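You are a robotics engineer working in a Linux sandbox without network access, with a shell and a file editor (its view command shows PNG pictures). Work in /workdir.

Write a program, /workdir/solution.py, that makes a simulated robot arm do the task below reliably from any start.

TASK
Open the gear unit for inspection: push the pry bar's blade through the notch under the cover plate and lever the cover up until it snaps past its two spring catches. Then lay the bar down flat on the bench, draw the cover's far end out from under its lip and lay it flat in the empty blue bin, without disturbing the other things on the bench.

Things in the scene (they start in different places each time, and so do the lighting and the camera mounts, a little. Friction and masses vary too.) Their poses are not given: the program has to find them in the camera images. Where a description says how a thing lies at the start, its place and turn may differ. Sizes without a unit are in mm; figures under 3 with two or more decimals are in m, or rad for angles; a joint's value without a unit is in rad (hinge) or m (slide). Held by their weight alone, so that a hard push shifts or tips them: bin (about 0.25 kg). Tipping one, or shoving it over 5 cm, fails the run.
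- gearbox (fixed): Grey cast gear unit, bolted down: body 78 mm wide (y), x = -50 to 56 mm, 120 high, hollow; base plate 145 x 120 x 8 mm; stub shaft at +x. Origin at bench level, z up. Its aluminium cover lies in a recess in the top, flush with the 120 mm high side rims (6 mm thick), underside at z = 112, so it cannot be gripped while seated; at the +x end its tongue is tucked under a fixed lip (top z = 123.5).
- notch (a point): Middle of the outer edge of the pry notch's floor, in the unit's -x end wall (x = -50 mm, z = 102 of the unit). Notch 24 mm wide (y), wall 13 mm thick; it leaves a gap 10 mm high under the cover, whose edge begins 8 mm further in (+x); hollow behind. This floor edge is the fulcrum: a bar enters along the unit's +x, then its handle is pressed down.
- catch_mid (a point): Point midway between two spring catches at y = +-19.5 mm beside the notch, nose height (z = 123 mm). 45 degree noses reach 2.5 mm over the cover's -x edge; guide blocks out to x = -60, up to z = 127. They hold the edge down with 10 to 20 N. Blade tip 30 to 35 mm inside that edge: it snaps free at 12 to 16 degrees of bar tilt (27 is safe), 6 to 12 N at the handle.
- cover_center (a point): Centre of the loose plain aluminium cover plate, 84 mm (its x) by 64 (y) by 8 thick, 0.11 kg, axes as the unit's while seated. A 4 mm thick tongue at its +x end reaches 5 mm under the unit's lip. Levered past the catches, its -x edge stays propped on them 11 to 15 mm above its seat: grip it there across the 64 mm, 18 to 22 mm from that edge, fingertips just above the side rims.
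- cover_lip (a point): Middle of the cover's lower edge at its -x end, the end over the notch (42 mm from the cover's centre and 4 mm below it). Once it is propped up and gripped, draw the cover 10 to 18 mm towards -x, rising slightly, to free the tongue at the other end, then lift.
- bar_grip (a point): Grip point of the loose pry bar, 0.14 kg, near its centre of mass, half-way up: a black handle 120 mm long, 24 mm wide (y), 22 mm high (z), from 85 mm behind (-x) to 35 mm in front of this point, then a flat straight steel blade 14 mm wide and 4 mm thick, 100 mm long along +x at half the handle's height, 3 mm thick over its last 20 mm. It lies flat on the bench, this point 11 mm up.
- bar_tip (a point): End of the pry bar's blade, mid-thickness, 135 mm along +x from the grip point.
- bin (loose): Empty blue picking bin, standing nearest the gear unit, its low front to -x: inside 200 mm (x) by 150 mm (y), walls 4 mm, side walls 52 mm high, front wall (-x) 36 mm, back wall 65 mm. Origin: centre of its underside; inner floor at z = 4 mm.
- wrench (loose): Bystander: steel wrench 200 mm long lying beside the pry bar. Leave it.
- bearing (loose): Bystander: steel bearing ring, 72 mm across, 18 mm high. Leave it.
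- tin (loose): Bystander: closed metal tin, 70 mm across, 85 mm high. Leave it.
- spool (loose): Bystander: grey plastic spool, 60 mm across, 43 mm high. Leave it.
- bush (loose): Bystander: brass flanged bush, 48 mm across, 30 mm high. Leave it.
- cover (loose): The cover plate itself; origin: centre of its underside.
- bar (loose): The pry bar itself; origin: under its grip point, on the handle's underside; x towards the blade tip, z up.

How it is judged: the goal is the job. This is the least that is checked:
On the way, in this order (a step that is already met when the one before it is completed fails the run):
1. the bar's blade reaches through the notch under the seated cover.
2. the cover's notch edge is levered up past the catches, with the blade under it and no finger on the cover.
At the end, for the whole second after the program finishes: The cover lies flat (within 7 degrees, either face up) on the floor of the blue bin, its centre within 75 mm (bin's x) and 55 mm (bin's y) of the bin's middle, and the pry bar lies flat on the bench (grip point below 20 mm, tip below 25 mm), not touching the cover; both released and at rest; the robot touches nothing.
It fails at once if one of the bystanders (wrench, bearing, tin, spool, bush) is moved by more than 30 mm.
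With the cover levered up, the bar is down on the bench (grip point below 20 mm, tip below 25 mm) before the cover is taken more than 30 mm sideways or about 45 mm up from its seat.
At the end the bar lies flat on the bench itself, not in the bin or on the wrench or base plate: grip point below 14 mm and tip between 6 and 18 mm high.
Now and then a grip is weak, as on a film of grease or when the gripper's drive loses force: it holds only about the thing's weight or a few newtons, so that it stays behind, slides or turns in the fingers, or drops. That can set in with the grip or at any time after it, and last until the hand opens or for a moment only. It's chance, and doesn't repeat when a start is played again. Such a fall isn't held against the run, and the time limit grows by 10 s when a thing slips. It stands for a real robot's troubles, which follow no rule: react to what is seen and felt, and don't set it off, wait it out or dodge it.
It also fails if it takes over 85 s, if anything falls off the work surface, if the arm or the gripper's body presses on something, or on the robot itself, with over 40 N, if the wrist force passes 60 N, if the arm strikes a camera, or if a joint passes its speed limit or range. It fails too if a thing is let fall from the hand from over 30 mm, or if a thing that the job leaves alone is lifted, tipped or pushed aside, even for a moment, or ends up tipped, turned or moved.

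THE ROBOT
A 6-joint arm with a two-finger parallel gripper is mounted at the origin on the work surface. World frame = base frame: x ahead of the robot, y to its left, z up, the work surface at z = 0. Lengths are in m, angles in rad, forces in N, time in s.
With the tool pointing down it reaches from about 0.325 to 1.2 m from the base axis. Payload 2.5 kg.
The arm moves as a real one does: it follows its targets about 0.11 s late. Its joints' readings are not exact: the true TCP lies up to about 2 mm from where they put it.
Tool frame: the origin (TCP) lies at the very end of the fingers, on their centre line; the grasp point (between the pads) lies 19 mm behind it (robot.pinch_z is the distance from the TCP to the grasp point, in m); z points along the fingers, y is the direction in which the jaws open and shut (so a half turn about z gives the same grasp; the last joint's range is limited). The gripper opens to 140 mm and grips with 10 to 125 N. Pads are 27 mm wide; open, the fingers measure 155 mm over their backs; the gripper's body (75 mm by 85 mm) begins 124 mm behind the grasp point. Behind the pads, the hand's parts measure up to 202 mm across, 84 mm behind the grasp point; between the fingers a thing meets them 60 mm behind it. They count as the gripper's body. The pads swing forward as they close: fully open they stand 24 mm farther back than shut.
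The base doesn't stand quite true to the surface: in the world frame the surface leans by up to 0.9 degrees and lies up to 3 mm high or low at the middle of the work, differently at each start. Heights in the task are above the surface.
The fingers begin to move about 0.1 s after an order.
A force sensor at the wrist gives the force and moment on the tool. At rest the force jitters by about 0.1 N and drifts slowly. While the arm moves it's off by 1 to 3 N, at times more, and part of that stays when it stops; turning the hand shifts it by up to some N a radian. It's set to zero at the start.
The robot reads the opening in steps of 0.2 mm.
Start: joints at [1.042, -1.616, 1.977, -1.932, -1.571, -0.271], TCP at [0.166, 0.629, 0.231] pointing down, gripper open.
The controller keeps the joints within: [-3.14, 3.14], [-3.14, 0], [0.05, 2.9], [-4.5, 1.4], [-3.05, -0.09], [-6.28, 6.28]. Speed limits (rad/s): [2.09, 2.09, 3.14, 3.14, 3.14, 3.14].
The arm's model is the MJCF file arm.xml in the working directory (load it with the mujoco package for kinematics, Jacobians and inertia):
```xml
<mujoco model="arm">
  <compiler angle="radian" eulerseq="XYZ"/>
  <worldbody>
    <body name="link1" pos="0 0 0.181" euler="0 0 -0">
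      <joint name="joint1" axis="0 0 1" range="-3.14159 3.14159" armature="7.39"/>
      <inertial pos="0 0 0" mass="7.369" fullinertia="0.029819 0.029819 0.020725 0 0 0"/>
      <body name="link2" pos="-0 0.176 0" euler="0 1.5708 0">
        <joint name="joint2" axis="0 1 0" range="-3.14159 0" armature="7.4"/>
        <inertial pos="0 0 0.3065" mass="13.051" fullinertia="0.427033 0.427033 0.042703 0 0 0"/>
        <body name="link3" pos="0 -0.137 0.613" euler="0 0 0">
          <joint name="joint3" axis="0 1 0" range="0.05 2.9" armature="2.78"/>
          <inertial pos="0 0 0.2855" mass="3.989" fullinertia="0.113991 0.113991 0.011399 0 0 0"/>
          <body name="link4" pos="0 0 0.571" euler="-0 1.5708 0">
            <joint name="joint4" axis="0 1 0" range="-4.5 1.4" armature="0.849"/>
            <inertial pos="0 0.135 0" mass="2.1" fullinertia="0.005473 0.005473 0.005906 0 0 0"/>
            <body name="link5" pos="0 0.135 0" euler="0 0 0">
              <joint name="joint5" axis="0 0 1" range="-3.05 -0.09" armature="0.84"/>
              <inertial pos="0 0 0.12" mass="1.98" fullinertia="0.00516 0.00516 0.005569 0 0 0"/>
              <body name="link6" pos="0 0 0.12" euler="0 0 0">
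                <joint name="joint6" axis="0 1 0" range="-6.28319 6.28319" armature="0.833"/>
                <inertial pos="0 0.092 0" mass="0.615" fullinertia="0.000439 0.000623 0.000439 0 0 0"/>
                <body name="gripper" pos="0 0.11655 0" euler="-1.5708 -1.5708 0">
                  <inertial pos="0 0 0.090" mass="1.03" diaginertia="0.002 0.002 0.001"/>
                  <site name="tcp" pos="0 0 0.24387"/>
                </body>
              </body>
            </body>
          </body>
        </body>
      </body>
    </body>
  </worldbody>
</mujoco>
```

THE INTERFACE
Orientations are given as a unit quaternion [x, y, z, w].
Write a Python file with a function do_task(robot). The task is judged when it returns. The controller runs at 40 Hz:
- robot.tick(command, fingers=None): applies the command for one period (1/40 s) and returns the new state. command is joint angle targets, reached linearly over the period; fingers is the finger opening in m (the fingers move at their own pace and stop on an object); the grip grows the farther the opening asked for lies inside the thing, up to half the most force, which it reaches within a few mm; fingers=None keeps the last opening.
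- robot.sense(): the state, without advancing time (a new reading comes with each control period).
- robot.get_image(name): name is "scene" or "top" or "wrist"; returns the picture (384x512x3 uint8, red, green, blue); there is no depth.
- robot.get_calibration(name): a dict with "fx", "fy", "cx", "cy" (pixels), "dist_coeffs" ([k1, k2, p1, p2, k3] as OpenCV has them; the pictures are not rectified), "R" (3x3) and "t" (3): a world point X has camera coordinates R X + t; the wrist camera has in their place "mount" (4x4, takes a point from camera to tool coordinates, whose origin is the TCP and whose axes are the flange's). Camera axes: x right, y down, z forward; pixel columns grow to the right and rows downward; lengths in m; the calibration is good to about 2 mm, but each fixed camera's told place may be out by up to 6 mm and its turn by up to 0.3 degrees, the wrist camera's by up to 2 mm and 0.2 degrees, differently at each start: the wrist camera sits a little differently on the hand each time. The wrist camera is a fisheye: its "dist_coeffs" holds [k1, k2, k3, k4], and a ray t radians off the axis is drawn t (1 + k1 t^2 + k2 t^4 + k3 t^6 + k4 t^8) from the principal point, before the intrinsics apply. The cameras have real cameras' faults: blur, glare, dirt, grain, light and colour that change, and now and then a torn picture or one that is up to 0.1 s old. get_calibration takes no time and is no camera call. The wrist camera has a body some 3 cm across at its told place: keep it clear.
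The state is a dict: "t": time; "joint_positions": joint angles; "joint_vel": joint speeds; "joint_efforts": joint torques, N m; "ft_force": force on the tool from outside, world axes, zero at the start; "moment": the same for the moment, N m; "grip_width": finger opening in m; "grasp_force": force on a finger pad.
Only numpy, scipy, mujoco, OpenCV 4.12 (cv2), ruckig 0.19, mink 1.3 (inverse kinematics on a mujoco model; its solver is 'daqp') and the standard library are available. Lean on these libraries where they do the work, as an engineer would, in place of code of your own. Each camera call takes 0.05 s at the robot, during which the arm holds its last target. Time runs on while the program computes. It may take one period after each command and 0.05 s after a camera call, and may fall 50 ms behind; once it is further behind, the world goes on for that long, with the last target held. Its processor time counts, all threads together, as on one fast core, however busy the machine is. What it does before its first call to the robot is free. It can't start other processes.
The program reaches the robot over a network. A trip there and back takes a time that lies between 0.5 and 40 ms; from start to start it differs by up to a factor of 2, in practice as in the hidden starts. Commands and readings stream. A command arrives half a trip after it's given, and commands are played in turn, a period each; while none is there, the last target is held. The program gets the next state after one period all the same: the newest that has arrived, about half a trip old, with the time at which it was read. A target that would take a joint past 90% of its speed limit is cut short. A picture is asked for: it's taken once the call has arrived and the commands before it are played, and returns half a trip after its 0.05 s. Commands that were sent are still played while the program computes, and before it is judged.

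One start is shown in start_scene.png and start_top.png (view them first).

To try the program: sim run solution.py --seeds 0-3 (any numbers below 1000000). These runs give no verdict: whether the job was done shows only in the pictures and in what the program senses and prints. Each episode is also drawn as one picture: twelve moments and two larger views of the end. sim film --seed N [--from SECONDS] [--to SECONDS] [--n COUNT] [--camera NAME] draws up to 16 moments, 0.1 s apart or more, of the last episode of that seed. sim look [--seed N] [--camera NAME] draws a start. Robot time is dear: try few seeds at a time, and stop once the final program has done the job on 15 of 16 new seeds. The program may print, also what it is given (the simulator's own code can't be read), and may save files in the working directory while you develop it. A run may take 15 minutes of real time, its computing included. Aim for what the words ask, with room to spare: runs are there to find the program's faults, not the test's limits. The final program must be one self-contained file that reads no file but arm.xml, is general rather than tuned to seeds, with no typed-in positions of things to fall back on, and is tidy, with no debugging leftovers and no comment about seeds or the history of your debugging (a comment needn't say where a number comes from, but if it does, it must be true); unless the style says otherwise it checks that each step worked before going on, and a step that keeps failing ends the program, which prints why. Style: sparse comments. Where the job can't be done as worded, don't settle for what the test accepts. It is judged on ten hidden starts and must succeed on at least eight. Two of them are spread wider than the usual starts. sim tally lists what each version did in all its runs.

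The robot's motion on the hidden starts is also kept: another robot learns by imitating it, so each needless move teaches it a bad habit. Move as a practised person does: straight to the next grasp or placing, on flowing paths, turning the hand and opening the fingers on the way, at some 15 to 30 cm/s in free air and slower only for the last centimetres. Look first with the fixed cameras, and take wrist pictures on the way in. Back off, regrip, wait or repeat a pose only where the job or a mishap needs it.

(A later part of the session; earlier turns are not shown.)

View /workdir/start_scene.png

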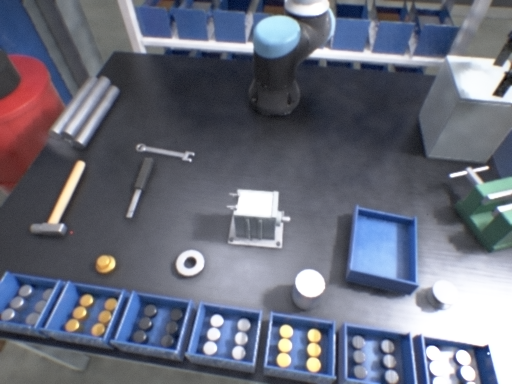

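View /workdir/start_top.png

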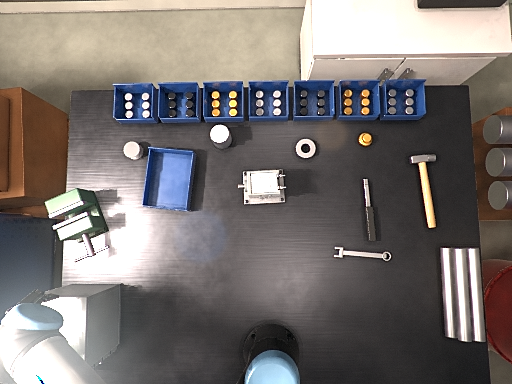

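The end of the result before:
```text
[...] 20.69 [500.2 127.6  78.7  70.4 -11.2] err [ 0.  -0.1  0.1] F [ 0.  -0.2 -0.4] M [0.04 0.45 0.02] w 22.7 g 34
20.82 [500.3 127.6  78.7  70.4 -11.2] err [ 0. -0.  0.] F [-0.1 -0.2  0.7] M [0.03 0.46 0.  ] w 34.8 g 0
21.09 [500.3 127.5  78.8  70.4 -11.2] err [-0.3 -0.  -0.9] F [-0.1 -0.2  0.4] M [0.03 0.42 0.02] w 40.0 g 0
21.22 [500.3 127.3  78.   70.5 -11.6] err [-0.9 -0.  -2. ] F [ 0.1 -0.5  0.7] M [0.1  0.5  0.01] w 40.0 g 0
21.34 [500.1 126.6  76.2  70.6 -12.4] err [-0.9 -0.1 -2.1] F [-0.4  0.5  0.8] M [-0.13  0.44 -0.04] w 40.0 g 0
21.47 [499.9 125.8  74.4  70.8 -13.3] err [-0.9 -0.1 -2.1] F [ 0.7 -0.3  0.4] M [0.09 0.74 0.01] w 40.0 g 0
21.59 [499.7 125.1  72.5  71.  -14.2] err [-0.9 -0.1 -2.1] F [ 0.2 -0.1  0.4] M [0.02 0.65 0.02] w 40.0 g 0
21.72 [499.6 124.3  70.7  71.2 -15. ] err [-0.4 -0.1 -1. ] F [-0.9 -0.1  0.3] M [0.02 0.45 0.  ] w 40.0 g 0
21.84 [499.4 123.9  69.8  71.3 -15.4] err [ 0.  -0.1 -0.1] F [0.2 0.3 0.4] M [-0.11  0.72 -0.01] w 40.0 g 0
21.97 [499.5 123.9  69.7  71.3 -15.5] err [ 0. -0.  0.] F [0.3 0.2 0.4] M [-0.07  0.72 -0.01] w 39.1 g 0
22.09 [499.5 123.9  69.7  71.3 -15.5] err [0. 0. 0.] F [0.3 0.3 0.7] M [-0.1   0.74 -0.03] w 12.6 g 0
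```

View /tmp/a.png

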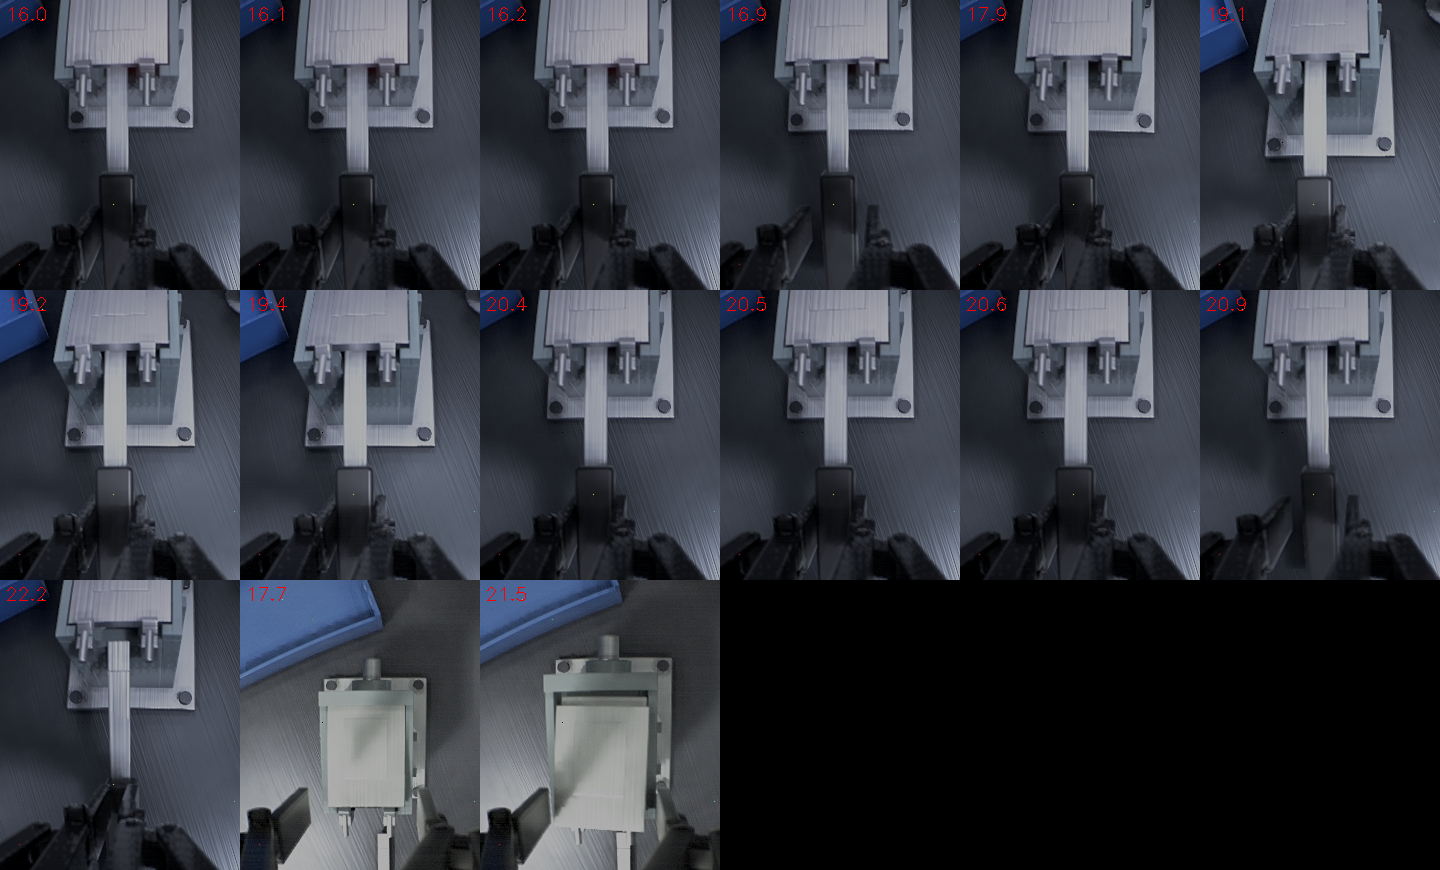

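```bash
cd /workdir && wc -l solution.py && sed -n 1,480p solution.py
```

```bash
cd /workdir && sed -n 480,1000p solution.py
```

```bash
cd /workdir && cat dev/rec.py dev/show.py dev/faults.json; sim tally
```

```text
1193 solution.py
"""Pry open the gear unit, lay the bar on the bench and put the cover in the blue bin."""

import cv2
import mink
import mujoco
import numpy as np
import ruckig
from scipy.spatial.transform import Rotation

cv2.setNumThreads(1)
MM = 1e-3


class Failure(Exception):
    """The job cannot go on."""


class Mishap(Exception):
    """A step went wrong and may be tried again."""


# Geometry. A pose is (x, y, z, yaw, pitch, roll); positive pitch dips the +x end.

def frame(pose):
    pose = np.r_[pose, np.zeros(6 - len(pose))]
    T = np.eye(4)
    T[:3, :3] = Rotation.from_euler("ZYX", pose[3:]).as_matrix()
    T[:3, 3] = pose[:3]
    return T


def pose_of(T, near_yaw=0.0):
    yaw, pitch, roll = Rotation.from_matrix(T[:3, :3]).as_euler("ZYX")
    return np.r_[T[:3, 3], near_yaw + (yaw - near_yaw + np.pi) % (2 * np.pi) - np.pi, pitch, roll]


def local(x=0.0, y=0.0, z=0.0, pitch=0.0, yaw=0.0):
    """Transform from a shift in mm and turns in degrees."""
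    return frame([x * MM, y * MM, z * MM, np.radians(yaw), np.radians(pitch)])


def inv(T):
    return np.linalg.inv(T)


def apply(T, points):
    return points @ T[:3, :3].T + T[:3, 3]


def level(T):
    return frame(pose_of(T)[:4])


def at_height(T, z):
    T = T.copy()
    T[2, 3] = z
    return T


def apart(A, B):
    """Distance between two frames as seen from above."""
    return np.linalg.norm(A[:2, 3] - B[:2, 3])


def pitch_of(T):
    return np.degrees(pose_of(T)[4])


def spread(x, y, z, yaw, pitch=0.5, roll=0.5):
    """Pose uncertainty from mm and degrees."""
    return np.r_[np.multiply([x, y, z], MM), np.radians([yaw, pitch, roll])]


# Pictures

class View:
    """A picture, the camera that took it, and (frame, low, high) boxes that block its sight."""

    def __init__(self, image, calibration, world_from_camera, blinds=()):
        self.rgb = image.astype(np.float32)
        self.grey = cv2.GaussianBlur(cv2.cvtColor(self.rgb, cv2.COLOR_RGB2GRAY), (0, 0), 0.6)
        self.cal = calibration
        self.centre = world_from_camera[:3, 3]
        self.from_world = inv(world_from_camera)
        self.blinds = list(blinds)

    def in_red(self):
        """Judge brightness by red light alone, in which the blue bin is dark."""
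        self.grey = cv2.GaussianBlur(np.ascontiguousarray(self.rgb[..., 0]), (0, 0), 0.7)
        return self

    def project(self, points):
        c, k = self.cal, self.cal["dist_coeffs"]
        x, y, z = np.moveaxis(apply(self.from_world, points), -1, 0)
        if "mount" in c:
            r = np.hypot(x, y) + 1e-12
            t = np.arctan2(r, z)
            s = t * np.polyval(np.r_[k[::-1], 1], t * t) / r
            u, v = x * s, y * s
        else:
            x, y = x / z, y / z
            r2 = x * x + y * y
            s = 1 + r2 * (k[0] + r2 * (k[1] + r2 * k[4]))
            u = x * s + 2 * k[2] * x * y + k[3] * (r2 + 2 * x * x)
            v = y * s + 2 * k[3] * x * y + k[2] * (r2 + 2 * y * y)
        return np.stack([u * c["fx"] + c["cx"], v * c["fy"] + c["cy"]], -1)

    def sees(self, points, boxes):
        pixels = self.project(points)
        seen = np.all((pixels > 3) & (pixels < np.array(self.grey.shape[::-1]) - 4), -1)
        for T, low, high in boxes + self.blinds:
            to_box = inv(T)
            eye = apply(to_box, self.centre)
            rays = apply(to_box, points) - eye + 1e-12
            a, b = (np.multiply(low, MM) - eye) / rays, (np.multiply(high, MM) - eye) / rays
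            enter, leave = np.minimum(a, b).max(-1), np.maximum(a, b).min(-1)
            seen &= ~((enter < leave) & (enter < 0.995) & (leave > 0))
        return seen


def sample(image, pixels):
    flat = pixels.astype(np.float32).reshape(len(pixels), -1, 2)
    values = cv2.remap(image, flat, None, cv2.INTER_LINEAR, borderMode=cv2.BORDER_REPLICATE)
    return values.reshape(pixels.shape[:-1])


def brightness(view):
    return np.log(view.grey + 12)


def blueness(view):
    return np.log(view.rgb[..., 2] + 12) - np.log(view.rgb[..., 0] + 12)


def soft(contrast, scale=0.2):
    return contrast / (np.abs(contrast) + scale)


# Edge models, in mm, and their fit to pictures

BRIGHT_LEFT, EITHER, DARK_LINE, BRIGHT_LINE = range(4)


class Model:
    """Level edges (from, to, height, kind, part), cut into short pieces, and solid boxes."""

    def __init__(self, edges, boxes=(), piece=16):
        pieces, kinds, parts = [], [], []
        for a, b, z, kind, part in edges:
            n = max(1, round(np.linalg.norm(np.subtract(b, a)) / piece))
            along = (np.arange(n)[:, None] + np.linspace(0.12, 0.88, 7)) / n
            pieces.append(np.r_[a, z] + along[..., None] * np.r_[np.subtract(b, a), 0])
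            kinds += [kind] * n
            parts += [part] * n
        self.points = np.concatenate(pieces) * MM
        self.kinds, self.parts = np.array(kinds), np.array(parts)
        self.boxes = boxes

    def solids(self, T):
        return [(T, low, high) for low, high in self.boxes]


def both_sides(x0, x1, y, z, kind, part):
    return [((x0, -y), (x1, -y), z, kind, part), ((x1, y), (x0, y), z, kind, part)]


def outline(half_x, half_y):
    corners = [(-half_x, -half_y), (half_x, -half_y), (half_x, half_y), (-half_x, half_y)]
    return list(zip(corners, corners[1:] + corners[:1]))


def turns(step, span=360):
    return np.radians(np.arange(0, span, step))


def bar_model(blade_kind):
    return Model(
        both_sides(41, 135, 7.2, 12.8, blade_kind, "blade")
        + both_sides(-83, 33, 10.3, 22, EITHER, "handle")
        + [((135, -7), (135, 7), 12.5, blade_kind, "tip"),
           ((35, 7), (35, -7), 13, BRIGHT_LEFT, "neck"),
           ((-83, 10), (-83, -10), 22, EITHER, "butt")],
        [((-84, -12, 0), (34, 12, 19)), ((35, -8, 9), (137, 8, 12))], piece=24)


BAR = bar_model(BRIGHT_LEFT)
CARRIED_BAR = bar_model(EITHER)

HOUSING_EDGES = (
    both_sides(-50, 43, 39, 120, BRIGHT_LEFT, "rim")
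    + both_sides(-69.5, 75.5, 60, 8, BRIGHT_LEFT, "base")
    + both_sides(76, 90, 8, 65, BRIGHT_LEFT, "shaft")
    + [((-50, 39), (-50, 29), 120, BRIGHT_LEFT, "end"),
       ((-50, -29), (-50, -39), 120, BRIGHT_LEFT, "end"),
       ((56, -39), (56, 39), 123.5, BRIGHT_LEFT, "lip"),
       ((-69.5, 60), (-69.5, -60), 8, BRIGHT_LEFT, "foot"),
       ((75.5, -60), (75.5, 60), 8, BRIGHT_LEFT, "foot"),
       ((-70, 19.5), (-58, 19.5), 125, BRIGHT_LINE, "catch"),
       ((-70, -19.5), (-58, -19.5), 125, BRIGHT_LINE, "catch")])
SEATED_EDGES = (
    both_sides(-40, 41, 32.5, 120, DARK_LINE, "seam")
    + [((-42, 13), (-42, -13), 120, BRIGHT_LEFT, "end"), ((42.5, -32), (42.5, 32), 120, DARK_LINE, "lip")])
HOUSING = Model(HOUSING_EDGES, [((-50, -39, 8), (56, 39, 119))])
UNIT = Model(HOUSING_EDGES + SEATED_EDGES, HOUSING.boxes)

COVER = Model([((-42, -32), (42, -32), 8, BRIGHT_LEFT, "right"), ((42, 32), (-42, 32), 8, BRIGHT_LEFT, "left"),
               ((-42, 32), (-42, -32), 8, BRIGHT_LEFT, "near"), ((49, -28), (49, 28), 4, BRIGHT_LEFT, "far")])
COVER_NOSE = Model([((-42, 12), (-42, -12), 8, BRIGHT_LEFT, "near")], piece=8)
COVER_END = Model([((-42, side * y), (-42, side * (y + 6.5)), z, EITHER, part)
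                   for z, part in ((8, "top"), (0, "bottom")) for side in (-1, 1) for y in (8, 25)])

RING = np.c_[np.cos(turns(30)), np.sin(turns(30))]
TIN = Model([(a, b, 85, BRIGHT_LEFT, "lid") for a, b in zip(36 * RING, 36 * np.roll(RING, -1, 0))], piece=20)

NUDGES = [frame(1e-4 * row) for row in np.eye(6)]


class Profiles:
    """How strongly each visible piece of a model shows, at each pixel offset across it."""

    STEP = 0.5

    def __init__(self, view, model, T, reach):
        points = apply(T, model.points)
        seen = view.sees(points[:, [0, -1]], model.solids(T)).all(1)
        self.view, self.middles, self.parts = view, model.points[seen, 3], model.parts[seen]
        pixels = view.project(points)
        along = pixels[:, -1] - pixels[:, 0]
        normals = along[:, ::-1] * [1, -1] / (np.linalg.norm(along, axis=1, keepdims=True) + 1e-9)
        self.origins, self.normals = pixels[seen, 3], normals[seen]
        self.offsets = np.arange(-reach, reach + 0.1, self.STEP)
        wide = np.arange(-reach - 2, reach + 2.1, self.STEP)
        grey = sample(view.grey, pixels[:, :, None] + wide[:, None] * normals[:, None, None]).mean(1)
        step = grey[:, 6:-2] - grey[:, 2:-6]
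        dip = np.minimum(grey[:, 7:-1], grey[:, 1:-7]) - grey[:, 4:-4]
        ridge = grey[:, 4:-4] - np.maximum(grey[:, 8:], grey[:, :-8])
        response = np.choose(model.kinds[:, None], [step, np.abs(step), 3 * dip, ridge])
        self.strength = np.maximum(response / (cv2.blur(grey, (9, 1))[:, 4:-4] + 12), 0)[seen]

    def jacobian(self, T):
        """Change of each piece's offset with the six pose values, in the model's axes."""
        moved = [self.view.project(apply(T @ nudge, self.middles)) - self.origins for nudge in NUDGES]
        return np.sum(np.array(moved) * self.normals, -1).T / 1e-4

    def support(self, offsets):
        index = np.rint((offsets - self.offsets[0]) / self.STEP).astype(int).clip(0, len(self.offsets) - 1)
        return soft(self.strength, 0.1)[np.arange(len(self.strength)), index]

    def peaks(self):
        """Offset and weight of the best nearby match of each piece."""
        near = np.exp(-0.5 * (1.3 * self.offsets / self.offsets[-1]) ** 2)
        rows = np.arange(len(self.strength))
        k = (self.strength * near).argmax(1).clip(2, len(self.offsets) - 3)
        k += np.argmax([self.strength[rows, k + i] for i in (-1, 0, 1)], 0) - 1
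        a, b, c = (self.strength[rows, k + i] for i in (-1, 0, 1))
        shift = np.clip((a - c) / np.minimum(2 * (a - 2 * b + c), -1e-6), -0.5, 0.5)
        return self.offsets[k] + shift * self.STEP, soft(b, 0.1) * (b >= np.maximum(a, c))


def align(view, model, T, span):
    """Best match within span = (x, y, yaw), in mm and degrees, of frame T."""
    scale = view.cal["fx"] * MM / np.linalg.norm(view.centre - apply(T, model.points.mean((0, 1))))

    def steps(half, pixels_each):
        return np.linspace(-half, half, 2 * int(half * pixels_each + 1) + 1)

    for x, y, yaw in (span, (span[0], min(span[1], 2 / scale), span[2] / 3)):
        profiles = Profiles(view, model, T, np.ceil(scale * (max(x, y) + 2 * yaw)) + 1)
        if len(profiles.parts) < 4:
            break
        axes = steps(x, scale) * MM, steps(y, scale) * MM, np.radians(steps(yaw, 1.5 * scale))
        grid = np.stack(np.meshgrid(*axes), -1).reshape(-1, 3)
        _, part, counts = np.unique(profiles.parts, return_inverse=True, return_counts=True)
        scores = profiles.support(grid @ profiles.jacobian(T)[:, [0, 1, 3]].T) @ counts[part] ** -0.5
        dx, dy, turn = grid[scores.argmax()]
        T = T @ frame([dx, dy, 0, turn])
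    return T


def refine(views, model, T, prior, sigma):
    """Robust least squares on the edges near frame T, drawn to frame prior within sigma."""
    for reach in (2.5, 2, 1.5):
        profiles = [Profiles(view, model, T, reach) for view in views]
        found, weight = np.hstack([p.peaks() for p in profiles])
        J = np.vstack([p.jacobian(T) for p in profiles]) * sigma
        away = pose_of(inv(prior) @ T) / sigma
        trust = 1.0
        for _ in range(4):
            w = weight * trust / 0.4 ** 2
            step = np.linalg.solve(J.T @ (w[:, None] * J) + np.eye(6), J.T @ (w * found) - away)
            trust = 1 / (1 + ((J @ step - found) / 0.7) ** 2)
        T = T @ frame(step * sigma)
    return T


def fit(view, model, guess, span, sigma):
    return refine([view], model, align(view, model, guess, span), guess, sigma)


def evidence(view, model, T):
    """Support from 0 to 1 for each part of the model at frame T; 0 for a part out of sight."""
    profiles = Profiles(view, model, T, 1)
    support = soft(profiles.strength[:, 1:-1].max(1), 0.1)
    return {part: support[profiles.parts == part].mean() if part in profiles.parts else 0.0
            for part in np.unique(model.parts)}


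def bar_score(view, T):
    shown = evidence(view, BAR, T)
    lines = np.array([np.linspace((42, 0, 13), (128, 0, 13), 16), np.linspace((-78, 0, 22), (28, 0, 22), 16)])
    blade, handle = np.log(sample(view.grey, view.project(apply(T, lines * MM))) + 12)
    darker = soft(np.median(blade) - np.quantile(handle, 0.9))
    return (2 * (shown["blade"] + shown["handle"] + darker) + shown["tip"] + shown["neck"] + shown["butt"]) / 9


def carried_bar_score(view, T):
    shown = evidence(view, CARRIED_BAR, T)
    return (3 * shown["blade"] + shown["neck"] + shown["tip"]) / 5


def patchiness(view, T, half_x, half_y):
    """Spread of the log brightness over a rectangle on the top of a cover at frame T."""
    points = np.stack(np.meshgrid(np.linspace(-half_x, half_x, 15), np.linspace(-half_y, half_y, 11), [8]), -1)
    dark, bright = np.quantile(sample(brightness(view), view.project(apply(T, points[:, :, 0] * MM))), [0.08, 0.9])
    return bright - dark


def cover_score(view, T):
    shown = list(evidence(view, COVER, T).values())
    return (np.mean(shown) + np.min(shown)) / 2 - max(patchiness(view, T, 36, 26) - 0.3, 0)


def best(options):
    return max(options, key=lambda option: option[0])


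# Search of the whole bench

CELL = 4 * MM
BORDER = 40
GRID_X = np.arange(0.18, 0.82, CELL)
GRID_Y = np.arange(-0.60, 0.60, CELL)


class Plan:
    """One channel of a view, redrawn from above for the plane at height z (mm)."""

    def __init__(self, view, channel, z, blur, stride=1):
        x, y = (g[0] + CELL * np.arange(-BORDER, len(g) + BORDER) for g in (GRID_X, GRID_Y))
        points = np.stack(np.broadcast_arrays(x[:, None], y, z * MM), -1)
        self.map = cv2.GaussianBlur(sample(channel(view), view.project(points)), (0, 0), blur)
        self.stride = stride

    def at(self, yaw, *points):
        """Mean value at the given points (mm) of a thing with this yaw, for all its places."""
        c, s, total = np.cos(yaw), np.sin(yaw), 0
        for x, y in points:
            i = BORDER + round((c * x - s * y) * MM / CELL)
            j = BORDER + round((s * x + c * y) * MM / CELL)
            total = total + self.map[i:i + len(GRID_X):self.stride, j:j + len(GRID_Y):self.stride]
        return total / len(points)

    def step(self, yaw, a, b, inset=7):
        """Contrast across the edge from a to b: its left side less its right."""
        left = np.array([a[1] - b[1], b[0] - a[0]]) * inset / np.linalg.norm(np.subtract(b, a))
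        on = np.linspace(a, b, 7)[1::2]
        return soft(self.at(yaw, *(on + left)) - self.at(yaw, *(on - left)))


def best_places(score, yaws, stride=1, count=1, allowed=None):
    """The best (score, frame) pairs, at least 4 cm apart, of a score over yaw and place."""
    maps = np.array([score(yaw) for yaw in yaws])
    top, turn = maps.max(0), maps.argmax(0)
    x, y = np.meshgrid(GRID_X[::stride], GRID_Y[::stride], indexing="ij")
    if allowed is not None:
        top[~allowed(x, y)] = -np.inf
    found = []
    for _ in range(count):
        k = np.unravel_index(top.argmax(), top.shape)
        found.append((top[k], frame([x[k], y[k], 0, yaws[turn[k]]])))
        top[np.hypot(x - x[k], y - y[k]) < 0.04] = -np.inf
    return found


def beyond(T, radius, x, y):
    return np.hypot(x - T[0, 3], y - T[1, 3]) > radius


def search_bin(views):
    plans = [Plan(view, blueness, 45, 1.2, 2) for view in views]

    def score(yaw):
        return np.mean([p.step(yaw, a, b, 10) for p in plans for a, b in outline(104, 79)], 0)

    quality, T = best_places(score, turns(7.5, 180), 2)[0]
    if quality < 0.25:
        raise Failure("the empty bin is not in sight")
    return T


def search_unit(views):
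    plans = [[Plan(view, brightness, z, 0.9, 2) for z in (120, 8)] for view in views]

    def score(yaw):
        terms = []
        for top, base in plans:
            terms += [top.step(yaw, a, b) for a, b in outline(53, 39)]
            terms += [base.step(yaw, a, b) for a, b in outline(72.5, 60)]
            terms += [soft(top.at(yaw, (x, -18), (x, 18)) - top.at(yaw, (x, -110), (x, 110))) for x in (-20, 20)]
        return np.mean(terms, 0)

    options = []
    for _, T in best_places(score, turns(10, 180), 2, 2):
        for turn in (0, 180):
            guess = T @ local(yaw=turn) @ local(x=-3)
            fits = [fit(view, UNIT, guess, (12, 12, 10), spread(20, 20, 1, 20, 0.1, 0.1)) for view in views]
            shown = [list(evidence(view, UNIT, U).values()) for view, U in zip(views, fits)]
            options.append((np.mean(shown), fits[0]))
    quality, T = best(options)
    if quality < 0.2:
        raise Failure("the gear unit is not in sight")
    return at_height(level(T), 0)


def search_tin(views, allowed):
    plans = [Plan(view, brightness, 85, 0.9, 2) for view in views]

    def score(yaw):
        return np.mean([soft(p.at(yaw, 26 * ray) - p.at(yaw, 44 * ray))
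                        - soft(np.abs(p.at(yaw, 22 * ray) - p.at(yaw, (0, 0)))) for p in plans for ray in RING], 0)

    guess = best_places(score, [0], 2, 1, allowed)[0][1]
    return fit(views[0], TIN, guess, (10, 10, 0), spread(20, 20, 0.1, 0.1, 0.1, 0.1))


def rate_bar(views, guess, span):
    T = align(views[0], BAR, guess, span)
    return (bar_score(views[0], T) + bar_score(views[1], align(views[1], BAR, T, (12, 10, 1.5)))) / 2, T


def search_bar(views, allowed):
    """Rated frames at which the bar may lie on the bench."""
    blades = []
    for view, count in zip(views, (7, 3)):
        plan = Plan(view, brightness, 13, 0.6)

        def score(yaw):
            def strip(x, y):
                return plan.at(yaw, (x - 9, y), (x + 9, y))
            middles = {x: strip(x, 0) for x in (-34, 0, 34)}
            narrow = [middle - np.maximum(strip(x, -14), strip(x, 14)) for x, middle in middles.items()]
            ends = sum(soft(middles[x] - strip(2 * x, 0)) for x in (-34, 34))
            return soft(np.minimum.reduce(narrow)) + ends / 4

        blades += [T for _, T in best_places(score, turns(7.5, 180), 1, count, allowed)]
    return [rate_bar(views, T @ local(yaw=turn) @ local(x=-85), (16, 14, 6)) for T in blades for turn in (0, 180)]


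def search_cover(view, z, allowed):
    """Rated frames at which the cover may lie with its underside near height z (mm)."""
    plan = Plan(view, brightness, z + 8, 0.7)

    def score(yaw):
        sides = [plan.step(yaw, a, b, 5) for a, b in outline(45, 32)]
        return np.mean(sides, 0) + np.min(sides, 0)

    options = []
    for _, T in best_places(score, turns(7.5, 180), 1, 3, allowed):
        for turn in (0, 180):
            guess = T @ local(yaw=turn) @ local(x=-3, z=z)
            found = fit(view, COVER, guess, (8, 8, 6), spread(10, 10, 3, 10, 2, 2))
            options.append((cover_score(view, found), found))
    return options


def bench_clearance(views):
    """Distance (m) from each grid cell to the nearest outline that a fixed camera shows."""
    clutter = False
    for view in views:
        plan = Plan(view, brightness, 5, 1.0).map
```

```text
        plan = Plan(view, brightness, 5, 1.0).map
        detail = np.abs(plan - cv2.GaussianBlur(plan, (0, 0), 2.5))[BORDER:-BORDER, BORDER:-BORDER]
        clutter = clutter | (detail > max(5 * np.median(detail), 0.025))
    return cv2.distanceTransform(np.uint8(~clutter), cv2.DIST_L2, 5) * CELL


# The arm. The hand frame is the tool frame turned over: x to the camera's side, z up.

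PERIOD = 1 / 40
FLIP = np.diag([1.0, -1, -1, 1])
FREE, NEAR, FEEL, CREEP = 0.28, 0.10, 0.016, 0.007
INNER_REACH, TRAVEL_HEIGHT = 0.38, 0.145


def set_back(opening):
    """How far the fingertips stand behind the TCP at this opening, in mm."""
    return 100 * (1 - np.cos(np.arcsin(opening / 0.2 - 0.049)))


def hand_boxes(hand, opening):
    half = opening / 2 / MM
    return [(hand, (-15, half, 0), (15, half + 12, 60)), (hand, (-15, -half - 12, 0), (15, -half, 60)),
            (hand, (-19, half - 1, 55), (19, 110, 110)), (hand, (-19, -110, 55), (19, 1 - half, 110)),
            (hand, (-19, -110, 110), (19, 110, 200))]


class Leg:
    """A straight stretch of a move; its finger opening is asked for as it begins."""

    def __init__(self, goal, speed=FREE, opening=None, turn_rate=1.7):
        self.goal, self.speed, self.opening, self.turn_rate = goal, speed, opening, turn_rate

    def progress(self, change):
        """Jerk-limited progress from 0 to 1 for each period, and the periods spent gaining speed."""
        rate = 1 / max(np.linalg.norm(change[:3]) / self.speed, np.linalg.norm(change[3:]) / self.turn_rate, 0.02)
        ramp = 0.1 + 1.4 * self.speed
        limits, path = ruckig.InputParameter(1), ruckig.Trajectory(1)
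        limits.target_position, limits.max_velocity = [1.0], [rate]
        limits.max_acceleration, limits.max_jerk = [1.5 * rate / ramp], [4.5 * rate / ramp ** 2]
        ruckig.Ruckig(1).calculate(limits, path)
        times = np.arange(PERIOD, path.duration + PERIOD, PERIOD)
        return np.array([path.at_time(t)[0][0] for t in times]), int(min(ramp, path.duration / 2) / PERIOD)


class Arm:
    def __init__(self, robot):
        self.robot = robot
        self.kinematics = mink.Configuration(mujoco.MjModel.from_xml_path("arm.xml"))
        self.task = mink.FrameTask("tcp", "site", 1.0, 1.0)
        self.state = robot.sense()
        self.joints = np.array(self.state["joint_positions"])
        self.target = self.previous = self.hand()
        self.opening = None
        self.forces = [self.state["ft_force"]] * 40

    def hand(self):
        self.kinematics.update(np.array(self.state["joint_positions"]))
        return self.kinematics.get_transform_frame_to_world("tcp", "site").as_matrix() @ FLIP

    def push(self, periods=12):
        """The present force less its mean over some periods a moment ago."""
        return np.mean(self.forces[-2:], 0) - np.mean(self.forces[-6 - periods:-6], 0)

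    def holds(self, size):
        return size - 0.008 < self.state["grip_width"] < size + 0.003

    def holds_firmly(self, size):
        return self.holds(size) and self.state["grasp_force"] > 30

    def step(self, target=None):
        self.previous = self.target
        if target is not None:
            self.kinematics.update(self.joints)
            self.task.set_target(mink.SE3.from_matrix(target @ FLIP))
            for _ in range(2):
                self.kinematics.integrate_inplace(mink.solve_ik(self.kinematics, [self.task], 1.0, "daqp", 1e-9), 1.0)
            self.joints, self.target = self.kinematics.q.copy(), target
        self.state = self.robot.tick(self.joints, self.opening)
        self.forces.append(self.state["ft_force"])

    def wait(self, periods):
        for _ in range(periods):
            self.step()

    def move(self, *legs, carried=np.eye(4), touch=None, abort=None):
        """Take frame `carried` (given in the hand frame) through overlapping legs.

        Returns "touch" or "abort" if that test ended the move: a touch at once, an abort by braking.
        """
        start = last = pose_of(self.target @ carried, self.joints[0] - self.joints[5])
        parts, end, ramp = [], 0, 0
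        for leg in legs:
            goal = pose_of(leg.goal, last[3])
            if abs(goal[3]) > 5:
                goal[3] -= 2 * np.pi * np.sign(goal[3])
            progress, own_ramp = leg.progress(goal - last)
            begin = end - min(ramp, own_ramp)
            parts.append((begin, progress, goal - last, leg.opening))
            last, end, ramp = goal, begin + len(progress), own_ramp
        to_hand = inv(carried)
        for i in range(end + (4 if legs[-1].speed <= FEEL else 0)):
            pose = start.copy()
            for begin, progress, change, opening in parts:
                if i >= begin:
                    pose += change * progress[min(i - begin, len(progress) - 1)]
                if i == begin and opening is not None:
                    self.opening = opening
            self.step(frame(pose) @ to_hand)
            if touch and touch():
                self.step(self.hand())
                return "touch"
            if abort and abort():
                self.brake()
                return "abort"
        return None

    def brake(self):
        drift = pose_of(inv(self.previous) @ self.target)
        for share in np.linspace(0.8, 0, 5):
            self.step(self.target @ frame(drift * share))

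    def route(self, goal, opening=None, start=None):
        """Legs to a goal in free air: first up above the things on the bench, then round the base."""
        here, legs = self.target if start is None else start, []
        if here[2, 3] < TRAVEL_HEIGHT - 0.01 and apart(here, goal) > 0.04:
            here = at_height(here, TRAVEL_HEIGHT)
            legs.append(Leg(here))
        a = pose_of(here)
        way = pose_of(goal, a[3]) - a
        share = -a[:2] @ way[:2] / (way[:2] @ way[:2] + 1e-9)
        closest = a + share * way
        radius = np.hypot(*closest[:2])
        if 0.15 < share < 0.85 and radius < INNER_REACH - 0.02:
            closest[:2] *= INNER_REACH / radius
            legs.append(Leg(frame(closest), opening=opening))
        return legs + [Leg(goal, opening=opening)]

    def grip(self, size, gently=False):
        rest = self.forces[-1]
        while gently and self.opening > size:
            self.opening -= 0.6 * MM
            self.step()
            if np.linalg.norm(self.forces[-1] - rest) > 12:
                self.release(self.opening + 0.008)
                raise Mishap("a finger met something while closing")
        self.opening = size - 0.012
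        for i in range(40):
            before = self.state["grip_width"]
            self.step()
            if i > 5 and abs(self.state["grip_width"] - before) < 0.3 * MM:
                break

    def release(self, opening):
        self.opening = opening
        self.wait(7)

    def fixed_views(self):
        views = []
        for name in ("top", "scene"):
            calibration = self.robot.get_calibration(name)
            from_world = np.vstack([np.c_[calibration["R"], calibration["t"]], [0, 0, 0, 1]])
            a, b, c = (self.robot.get_image(name) for _ in range(3))
            median = np.clip(a, np.minimum(b, c), np.maximum(b, c))
            views.append(View(median, calibration, inv(from_world)))
        return views

    def wrist_view(self, settle=True):
        for _ in range(12 if settle else 0):
            self.step()
            if np.abs(self.state["joint_vel"]).max() < 0.012:
                break
        image = self.robot.get_image("wrist")
        self.state = self.robot.sense()
        calibration, hand = self.robot.get_calibration("wrist"), self.hand()
        return View(image, calibration, hand @ FLIP @ calibration["mount"], hand_boxes(hand, self.state["grip_width"]))

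    def look(self, rate, enough, settle=True):
        """The first of up to three wrist pictures whose (score, ...) rating is enough, else the best."""
        ratings = []
        for _ in range(3):
            ratings.append(rate(self.wrist_view(settle)))
            if ratings[-1][0] >= enough:
                break
        return best(ratings)


# The job

ATTEMPTS = 5
HANDLE, COVER_WIDTH = 0.024, 0.064
BAR_OPENING, COVER_OPENING = 0.040, 0.075
TIP, BUTT = local(135, 0, 11), local(-85)
FULCRUM, HINGE = local(-50, 0, 102), local(42, 0, 112)
WALL_X, TIP_X, LEVER_TILT = -43.5, -9.5, 24


def hinged_cover(tilt):
    """The cover in the unit's frame, its notch end lifted by this many degrees."""
    return HINGE @ local(pitch=tilt) @ local(x=-42)


class Job:
    def __init__(self, robot):
        self.arm = Arm(robot)
        views = self.arm.fixed_views()
        self.bin = search_bin(views)
        self.unit = self.unit_from_above = self.notch = search_unit(views)
        self.tin = search_tin(views, self.open_bench)
        self.clearance = bench_clearance(views)
        self.bar = self.home = best(search_bar(views, self.open_bench))[1]
        self.swing = self.swing_past_tin()
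        self.held = None
        self.blade_in = self.cover_up = False
        self.unit_views, self.false_bars = [], []
        self.empty_grips = 0

    def open_bench(self, x, y):
        return beyond(self.unit, 0.09, x, y) & beyond(self.bin, 0.12, x, y)

    def run(self):
        for _ in range(2):
            self.retry(self.pry, "prying")
            if self.retry(self.bin_cover, "moving the cover"):
                return
            print("the cover is back in its seat")
            self.cover_up, self.empty_grips = False, 0
        raise Failure("the cover does not stay up")

    def retry(self, step, name):
        for attempt in range(ATTEMPTS):
            try:
                return step(attempt)
            except Mishap as mishap:
                print(f"{self.arm.state['t']:.1f} s, {name}: {mishap}")
        raise Failure(f"{name} went wrong {ATTEMPTS} times")

    # The bar

    def swing_past_tin(self):
        """The smallest yaw of the bar in the notch, in degrees, at which handle and fingers pass the tin."""
        rooms = []
        for swing in sorted(range(-22, 23), key=abs):
            x, y = (inv(self.unit @ local(WALL_X, yaw=swing)) @ self.tin)[:2, 3] / MM
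            rooms.append((np.hypot(x - np.clip(x, -270, -55), y) - 35, swing))
            if rooms[-1][0] > 27:
                break
        room, swing = best(rooms)
        if room < 13:
            raise Failure("the tin stands where the bar's handle has to go down")
        return swing

    def bar_in_notch(self, unit, tip_x=TIP_X, lift=0.0, tilt=0.0):
        """The bar with its blade `lift` mm over the notch floor, tilted about the fulcrum."""
        tilted = unit @ FULCRUM @ local(pitch=-tilt) @ inv(FULCRUM)
        return tilted @ local(WALL_X, yaw=self.swing) @ local(tip_x - WALL_X, 0, 104 + lift) @ inv(TIP)

    def lodged_bars(self, unit):
        """Where the bar comes to rest if let go with its blade in the notch."""
        for tip_x in range(-45, -4, 5):
            inside = tip_x + 50
            tilt = np.arcsin(93 / (220 - inside))
            if inside > 14 and not self.cover_up:
                tilt = min(tilt, np.arcsin(6.5 / inside))
            yield self.bar_in_notch(unit, tip_x, tilt=np.degrees(tilt))

    def bar_weak(self):
        return not self.arm.holds_firmly(HANDLE)

    def bar_lost(self):
        return not self.arm.holds(HANDLE)

    def pry(self, attempt):
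        if self.held is not None and self.bar_lost():
            self.held = None
            if apart(self.arm.target, self.bar) > 0.03:
                self.bar = None
        if self.held is not None and not self.blade_in:
            self.lay_bar(careful=True)
            if self.cover_up:
                return
        if self.bar is None:
            self.find_bar()
            if self.cover_up and not self.blade_in and self.clear_of_unit(self.bar):
                return
        if self.held is None:
            self.pick_bar(careful=attempt > 0)
        if not self.cover_up:
            if not self.blade_in:
                self.enter_notch()
            self.lever()
        self.lay_bar()

    def find_bar(self):
        """Move out of the fixed cameras' way and search the bench and the notch."""
        self.arm.move(*self.arm.route(level(self.unit) @ local(130, 0, 230), BAR_OPENING))
        views = self.arm.fixed_views()
        lodged = best([rate_bar(views, T, (5, 4, 2)) for T in self.lodged_bars(self.unit_from_above)])
        quality, T = best([(score - 0.15 * sum(apart(T, false) < 0.02 for false in self.false_bars), T)
                           for score, T in search_bar(views, self.open_bench) + [lodged]])
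        if quality < 0.5:
            raise Mishap("the bar is not in sight")
        self.bar, self.blade_in = T, T is lodged[1]
        print("DBG find",round(quality,2),round(lodged[0],2),self.blade_in,(pose_of(T)*[1e3,1e3,1e3,57,57,57]).round())

    def pick_bar(self, careful):
        arm, guess = self.arm, self.bar
        hover = guess @ local(-25, 0, 130)
        from_afar = apart(arm.target, guess) > 0.03
        if arm.opening is None:
            # The hand starts just over a cabinet, and the pads would swing into it if they closed there.
            up = arm.target @ local(z=45)
            away = pose_of(up)
            away = frame(away + 0.25 * (pose_of(hover, away[3]) - away) * [1, 1, 0, 1, 0, 0])
            arm.move(Leg(up), Leg(away), *arm.route(hover, BAR_OPENING, away))
        elif from_afar:
            arm.move(*arm.route(hover, BAR_OPENING))
        elif arm.opening < BAR_OPENING:
            arm.release(BAR_OPENING)

        def lying(view):
            T = fit(view, BAR, level(guess), (16, 14, 5), spread(15, 15, 3, 5, 0.4, 0.1))
            return bar_score(view, T), level(T)

        def lodged(view):
            options = []
            for place in self.lodged_bars(self.unit):
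                T = fit(view, CARRIED_BAR, place, (3, 5, 3), spread(3, 3, 0.5, 3, 0.3, 0.1))
                shown = evidence(view, CARRIED_BAR, T)
                options.append(((2 * shown["neck"] + shown["blade"] + shown["handle"]) / 4, T))
            return best(options)

        quality, bar = arm.look(lodged if self.blade_in else lying, 0.45)
        print("DBG pick",round(quality,2),(pose_of(inv(guess)@bar)*[1e3,1e3,1e3,57,57,57]).round(1))
        if quality < 0.38:
            if from_afar:
                self.false_bars.append(guess)
            self.bar = None
            raise Mishap("the bar is not where it was thought to be")
        self.bar = bar
        if self.blade_in:
            self.notch = self.unit
        else:
            self.home = bar

        grasp = bar @ local(z=5.5)
        height = (inv(grasp) @ arm.target)[2, 3]
        legs = [Leg(grasp @ local(z=30))] if height > 0.035 else []
        legs += [Leg(grasp @ local(z=6), NEAR)] if careful and height > 0.012 else []
        if arm.move(*legs, Leg(grasp, FEEL if careful else NEAR), touch=lambda: np.linalg.norm(arm.push()) > 8):
            arm.move(Leg(arm.target @ local(z=3), NEAR))
        arm.grip(HANDLE)
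        hand = arm.hand()
        expected = hand @ frame(pose_of(inv(hand) @ bar) * [1, 0, 1, 0, 1, 0])
        seen = fit(arm.wrist_view(False), BAR, expected, (2, 3, 1), spread(2, 2, 1.5, 1, 0.4, 0.1))
        if self.bar_weak():
            raise Mishap("no firm grip on the bar")
        self.held = inv(hand) @ seen

    def enter_notch(self):
        """Look at the notch, then slant the tip down onto its floor to learn the floor's height."""
        arm = self.arm
        over_notch = self.bar_in_notch(self.unit, -48, 81) @ local(pitch=-12) @ inv(self.held)
        grasp_height = arm.target[2, 3]
        end = arm.move(*arm.route(over_notch), abort=self.bar_weak,
                       touch=lambda: self.bar_weak() and arm.hand()[2, 3] < grasp_height + 0.01)
        if end == "touch":
            self.held = None
        if end:
            raise Mishap("the grip on the bar gave way")

        def rate(view):
            expected = arm.hand() @ self.held
            bar = refine([view], CARRIED_BAR, expected, expected, spread(1, 1, 0.5, 0.5, 0.5, 0.1))
            in_place = carried_bar_score(view, bar)
            view.blinds += BAR.solids(bar)
            unit = fit(view, UNIT, at_height(level(self.unit), 0), (14, 14, 4), spread(15, 15, 3, 5))
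            shown = evidence(view, UNIT, unit)
            return min(in_place, np.mean([shown[part] for part in ("base", "foot", "end", "rim")])), in_place, unit, view

        quality, in_place, unit, view = arm.look(rate, 0.3)
        print("DBG look",round(quality,2),round(in_place,2))
        if in_place < 0.25:
            raise Mishap("the bar has moved in the fingers")
        if quality < 0.25:
            raise Mishap("the notch is not in sight")
        self.unit, self.unit_views = unit, [view]

        def tip():
            return (inv(unit) @ arm.hand() @ self.held @ TIP)[:3, 3] / MM

        def touched():
            return np.linalg.norm(arm.push()) > (2.2 if tip()[2] < 112.5 else 7)

        # A swung blade passes under a catch rod, so it has to come down farther out.
        way_in = [(-58, 19, FREE)] if abs(self.swing) < 9 else [(-82, 25, FREE), (-68, 10, NEAR)]
        way_in += [(-49, 6, 0.05), (-36, -7, FEEL)]
        end = arm.move(*[Leg(self.bar_in_notch(unit, x, lift), speed) for x, lift, speed in way_in],
                       carried=self.held, touch=touched, abort=self.bar_weak)
        along, _, up = arm.push() @ unit[:3, :3]
        error = tip()[2] - 102.7
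        print("DBG touch",end,tip().round(1),round(along,1),round(up,1))
        if end != "touch" or up < abs(along) or abs(error) > 8:
            if not self.bar_lost():
                arm.move(Leg(arm.target @ local(-40, 0, 5), NEAR))
            raise Mishap("the tip did not find the notch floor")
        # A wrong height came from a wrong range along the camera's slanting line of sight.
        self.notch = unit @ local(-0.35 * error, 0, error)
        self.blade_in = True

    def pivot(self):
        """The place on the blade that lies on the fulcrum, in the bar's frame."""
        return inv(self.bar_in_notch(np.eye(4))) @ FULCRUM

    def tip_depth(self):
        return (inv(self.notch) @ self.arm.target @ self.held @ TIP)[0, 3] / MM

    def cover_raised(self, view):
        """How much better a wrist picture fits a raised cover than a seated one, and the picture."""
        view.blinds += BAR.solids(self.arm.hand() @ self.held)

        def match(tilts):
            return max(np.mean(list(evidence(view, COVER_END, self.unit @ hinged_cover(t)).values())) for t in tilts)

        return match(np.arange(7, 16, 0.5)) - match(np.arange(-1, 2, 0.5)), view

    def lever(self):
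        arm, pivot = self.arm, self.pivot()
        rest = arm.push() - arm.forces[-1]

        def leg(speed, turn_rate=0.5, **where):
            return Leg(self.bar_in_notch(self.notch, **where) @ pivot, speed, turn_rate=turn_rate)

        def jammed():
            along, _, up = (arm.forces[-1] + rest) @ self.notch[:3, :3]
            return along < -14 or abs(up) > 35

        tip_x, legs = self.tip_depth(), []
        if tip_x < TIP_X - 4:
            legs = [leg(0.04, tip_x=tip_x + 1, lift=2.2), leg(0.03, tip_x=min(tip_x + 7, TIP_X), lift=2.2),
                    leg(0.07, lift=2.0), leg(NEAR, 0.38, tilt=6)]
        legs.append(leg(0.15, 0.38, tilt=LEVER_TILT))
        end = arm.move(*legs, carried=self.held @ pivot, touch=jammed, abort=self.bar_weak)
        tilt = -pitch_of(arm.target @ self.held)
        raised, view = arm.look(self.cover_raised, 0.03)
        print("DBG lever",end,round(raised,2),round(tilt))
        self.cover_up = tilt > 12 and raised > 0
        if self.bar_lost():
            self.bar = self.held = None
            raise Mishap("the bar fell from the fingers")
        if self.cover_up:
            self.unit_views.append(view)
        elif end == "touch" or self.tip_depth() < -25:
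            arm.move(*self.way_out(), carried=self.held @ pivot, abort=self.bar_lost)
            self.blade_in = False
            raise Mishap("the blade did not get in under the cover")
        else:
            self.leave_in_notch(tilt)

    def leave_in_notch(self, tilt):
        """Let go of the bar for a fresh grip; the seated cover holds it up by its blade."""
        arm, pivot = self.arm, self.pivot()
        resting = min(self.lodged_bars(self.notch), key=lambda T: abs(
            (inv(self.notch) @ T @ TIP)[0, 3] / MM - self.tip_depth()))
        arm.move(Leg(resting @ pivot, NEAR, turn_rate=0.5), carried=self.held @ pivot)
        self.cover_up = tilt > 12 and arm.look(self.cover_raised, 0)[0] > 0
        if not self.cover_up:
            arm.release(BAR_OPENING)
            self.bar, self.held = resting, None
            raise Mishap("the bar slipped and the cover is still seated")

    def way_out(self):
        """Legs of the pivot that draw the blade out of the notch."""
        tilt = 10 if self.cover_up else 2
        return [Leg(self.bar_in_notch(self.notch, tip_x, 1.8, tilt) @ self.pivot(), speed, turn_rate=0.7)
                for tip_x, speed in ((min(self.tip_depth() + 3, TIP_X), NEAR), (-88, 0.16))]

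    def clear_of_unit(self, bar):
        ends = apply(inv(self.unit) @ bar, np.linspace((-85, 0, 0), (35, 0, 0), 7) * MM) / MM
        return np.all((np.abs(ends[:, 0] - 3) > 86) | (np.abs(ends[:, 1]) > 73))

    def free_spot(self, near):
        """The bare place for the bar, on the notch's side of the unit, that is closest to frame near."""
        probes = np.array([(x, 0, 0) for x in range(-85, 136, 20)] + [(0, -26, 0), (0, 26, 0)]) * MM
        shifts = np.stack(np.meshgrid(*[np.arange(-0.24, 0.241, 0.01)] * 2, [0]), -1).reshape(-1, 3)
        here = pose_of(near)
        options = [(-apart(near, self.home) - 0.12 * abs(pose_of(self.home, here[3])[3] - here[3]), self.home)]
        for turn in (0, -15, 15, -30, 30):
            T = near @ local(yaw=turn)
            points, grips = apply(T, probes) + shifts[:, None], T[:3, 3] + shifts
            i, j = (np.rint((points[..., k] - g[0]) / CELL).astype(int) for k, g in enumerate((GRID_X, GRID_Y)))
            inside = (i >= 0) & (i < len(GRID_X)) & (j >= 0) & (j < len(GRID_Y))
            free = inside & (self.clearance[i * inside, j * inside] > 0.02)
            free &= apply(inv(self.unit), points)[..., 0] < -0.09
            free = free.all(1) & (np.hypot(*grips.T[:2]) > INNER_REACH) & beyond(self.tin, 0.1, *grips.T[:2])
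            cost = np.where(free, np.linalg.norm(shifts, axis=1) + 0.12 * abs(np.radians(turn)), np.inf)
            options.append((-cost.min(), frame(shifts[cost.argmin()]) @ T))
        return best(options)[1]

    def relocate_held_bar(self):
        view, hand = self.arm.wrist_view(), self.arm.hand()
        guesses = [hand @ self.held @ local(0, 0, 11 + sunk, pitch) @ local(z=-11)
                   for pitch in sorted(range(-40, 50, 5), key=abs) for sunk in (0, -8, 12)]
        fits = [align(view, CARRIED_BAR, T, (20, 1, 0.5)) for T in guesses]
        quality, T = best([(carried_bar_score(view, T) - 0.001 * rank, T) for rank, T in enumerate(fits)])
        if quality > 0.25:
            self.held = inv(hand) @ T

    def lay_bar(self, careful=False):
        """Set the bar down butt first: that contact is soft, while a flat one is very stiff."""
        arm, pivot, legs = self.arm, self.pivot(), []
        if careful:
            self.relocate_held_bar()
        bar = arm.target @ self.held
        if self.blade_in:
            legs = self.way_out()
            bar = legs[-1].goal @ inv(pivot)
        spot = self.free_spot(at_height(level(bar), (self.unit[2, 3] + self.notch[2, 3]) / 2))
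        tilt = np.clip(-4, pitch_of(self.held) - 25, pitch_of(self.held) + 25)

        def leg(height, speed):
            low_end = BUTT if tilt < 0 else TIP
```

```text
import pickle,numpy as np,traceback,hashlib,json,sys
np.set_printoptions(suppress=True)
ns={};exec(compile(open('solution.py').read(),'solution.py','exec'),ns)
class Proxy:
    """Records; optional injected fault [method, seconds after it starts, kind, duration]."""
    def __init__(s,r,fault):s.r=r;s.log=[];s.ims=[];s.fault=fault;s.t0=None;s.on=False;s.done=False;s.t=0
    def patch(s,st):
        if s.on and s.fault[2]=='grease' and st['grip_width']>s.size-.003:st=dict(st,grasp_force=62.,grip_width=s.size-.003)
        return st
    def tick(s,q,f=None):
        if s.fault and s.t0 is not None and not s.done:
            if not s.on and s.t>=s.t0+s.fault[1]:s.on=True;s.size=f+.012;s.ton=s.t;print('INJECT',s.fault,round(s.t,2))
            if s.on and (f>s.size or s.t>s.ton+s.fault[3]):s.on=False;s.done=True
            if s.on:
                g=s.r.sense()
                if s.fault[2]=='drop':f=s.size+.002
                elif g['grip_width']>s.size-.0045:f=s.size-s.fault[4]*1e-3
        st=s.r.tick(q,f);s.t=st['t'];s.log.append((np.array(q),f,st));return s.patch(st)
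    def sense(s):return s.patch(s.r.sense())
    def get_calibration(s,n):return s.r.get_calibration(n)
    def get_image(s,n):
        im=s.r.get_image(n);s.ims.append((n,im,s.r.sense()));return im
def do_task(robot):
    cal={n:robot.get_calibration(n) for n in('top','scene','wrist')}
    key=hashlib.md5(cal['top']['t'].tobytes()).hexdigest()[:4];print('key',key)
    p=Proxy(robot,json.load(open('dev/faults.json')).get(key))
    if p.fault:
        J=ns['Job'];m=getattr(J,p.fault[0])
        def w(self,*a,**k):
            if p.t0 is None:p.t0=p.t
            return m(self,*a,**k)
        setattr(J,p.fault[0],w)
    try:ns['do_task'](p)
    except Exception:print(traceback.format_exc())
    finally:pickle.dump(dict(log=p.log,ims=p.ims,cal=cal),open(f'data/r_{key}.pkl','wb'))
import sys,pickle;sys.path.insert(0,'.')
from solution import *
np.set_printoptions(suppress=True,linewidth=200)
K=mink.Configuration(mujoco.MjModel.from_xml_path('arm.xml'))
def fk(q):K.update(np.array(q));return K.get_transform_frame_to_world('tcp','site').as_matrix()@FLIP
def load(k):return pickle.load(open(f'data/r_{k}.pkl','rb'))
if __name__=='__main__':
  d=load(sys.argv[1])
  if len(sys.argv)>2:
    a,b,n=map(float,sys.argv[2:5])
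    for q,f,s in d['log'][::int(n)]:
      if a<=s['t']<=b:
        H=fk(s['joint_positions']);F=s['ft_force'];M=s['moment']+np.cross(H[:3,2]*.244,F);L=level(H)[:3,:3]
        print('%.2f'%s['t'],(pose_of(H)[:5]*[1e3,1e3,1e3,57.3,57.3]).round(1),'err',((fk(q)-H)[:3,3]@L*1e3).round(1),'F',(F@L).round(1),'M',(M@L).round(2),'w %.1f g %.0f'%(s['grip_width']*1e3,s['grasp_force']))
  I=[cv2.putText(i[...,::-1].copy(),'%.1f'%s['t'],(5,20),0,.6,(0,0,255)) for n,i,s in d['ims'] if n=='wrist'][:12];I+=[I[0]*0]*(-len(I)%3)
  cv2.imwrite('/tmp/a.png',np.vstack([np.hstack(I[i:i+3]) for i in range(0,len(I),3)]))
{"c5a9":["lever",1.0,"grease",99,0.04],"00d8":["place_cover",1.45,"drop",0.5],"27c2":["lever",1.1,"weak",99,0.1],"4141":["lay_bar",0.3,"drop",0.5],"952d":["enter_notch",2.9,"grease",99,0.1],"a945":["place_cover",0.8,"weak",99,0.15]}
version 1, dev/grab.py: 1 runs, on seeds 0; peak wrist force 0 N, highest fall 0 mm, largest shift of a thing to be left alone 0 mm
version 2, dev/expl.py: 1 runs, on seeds 0; peak wrist force 52 N, highest fall 0 mm, largest shift of a thing to be left alone 0 mm
version 3, dev/grab.py: 23 runs, on seeds 1-23; peak wrist force 0 N, highest fall 0 mm, largest shift of a thing to be left alone 0 mm
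version 4, dev/rec.py: 8 runs, on seeds 0,2-7; peak wrist force 62 N, highest fall 3 mm, largest shift of a thing to be left alone 3 mm
version 5, dev/rec.py: 4 runs, on seeds 0-3; peak wrist force 61 N, highest fall 1 mm, largest shift of a thing to be left alone 0 mm
version 6, dev/rec.py: 30 runs, on seeds 8-15; peak wrist force 61 N, highest fall 128 mm, largest shift of a thing to be left alone 0 mm
The program as it stands hasn't run.
```

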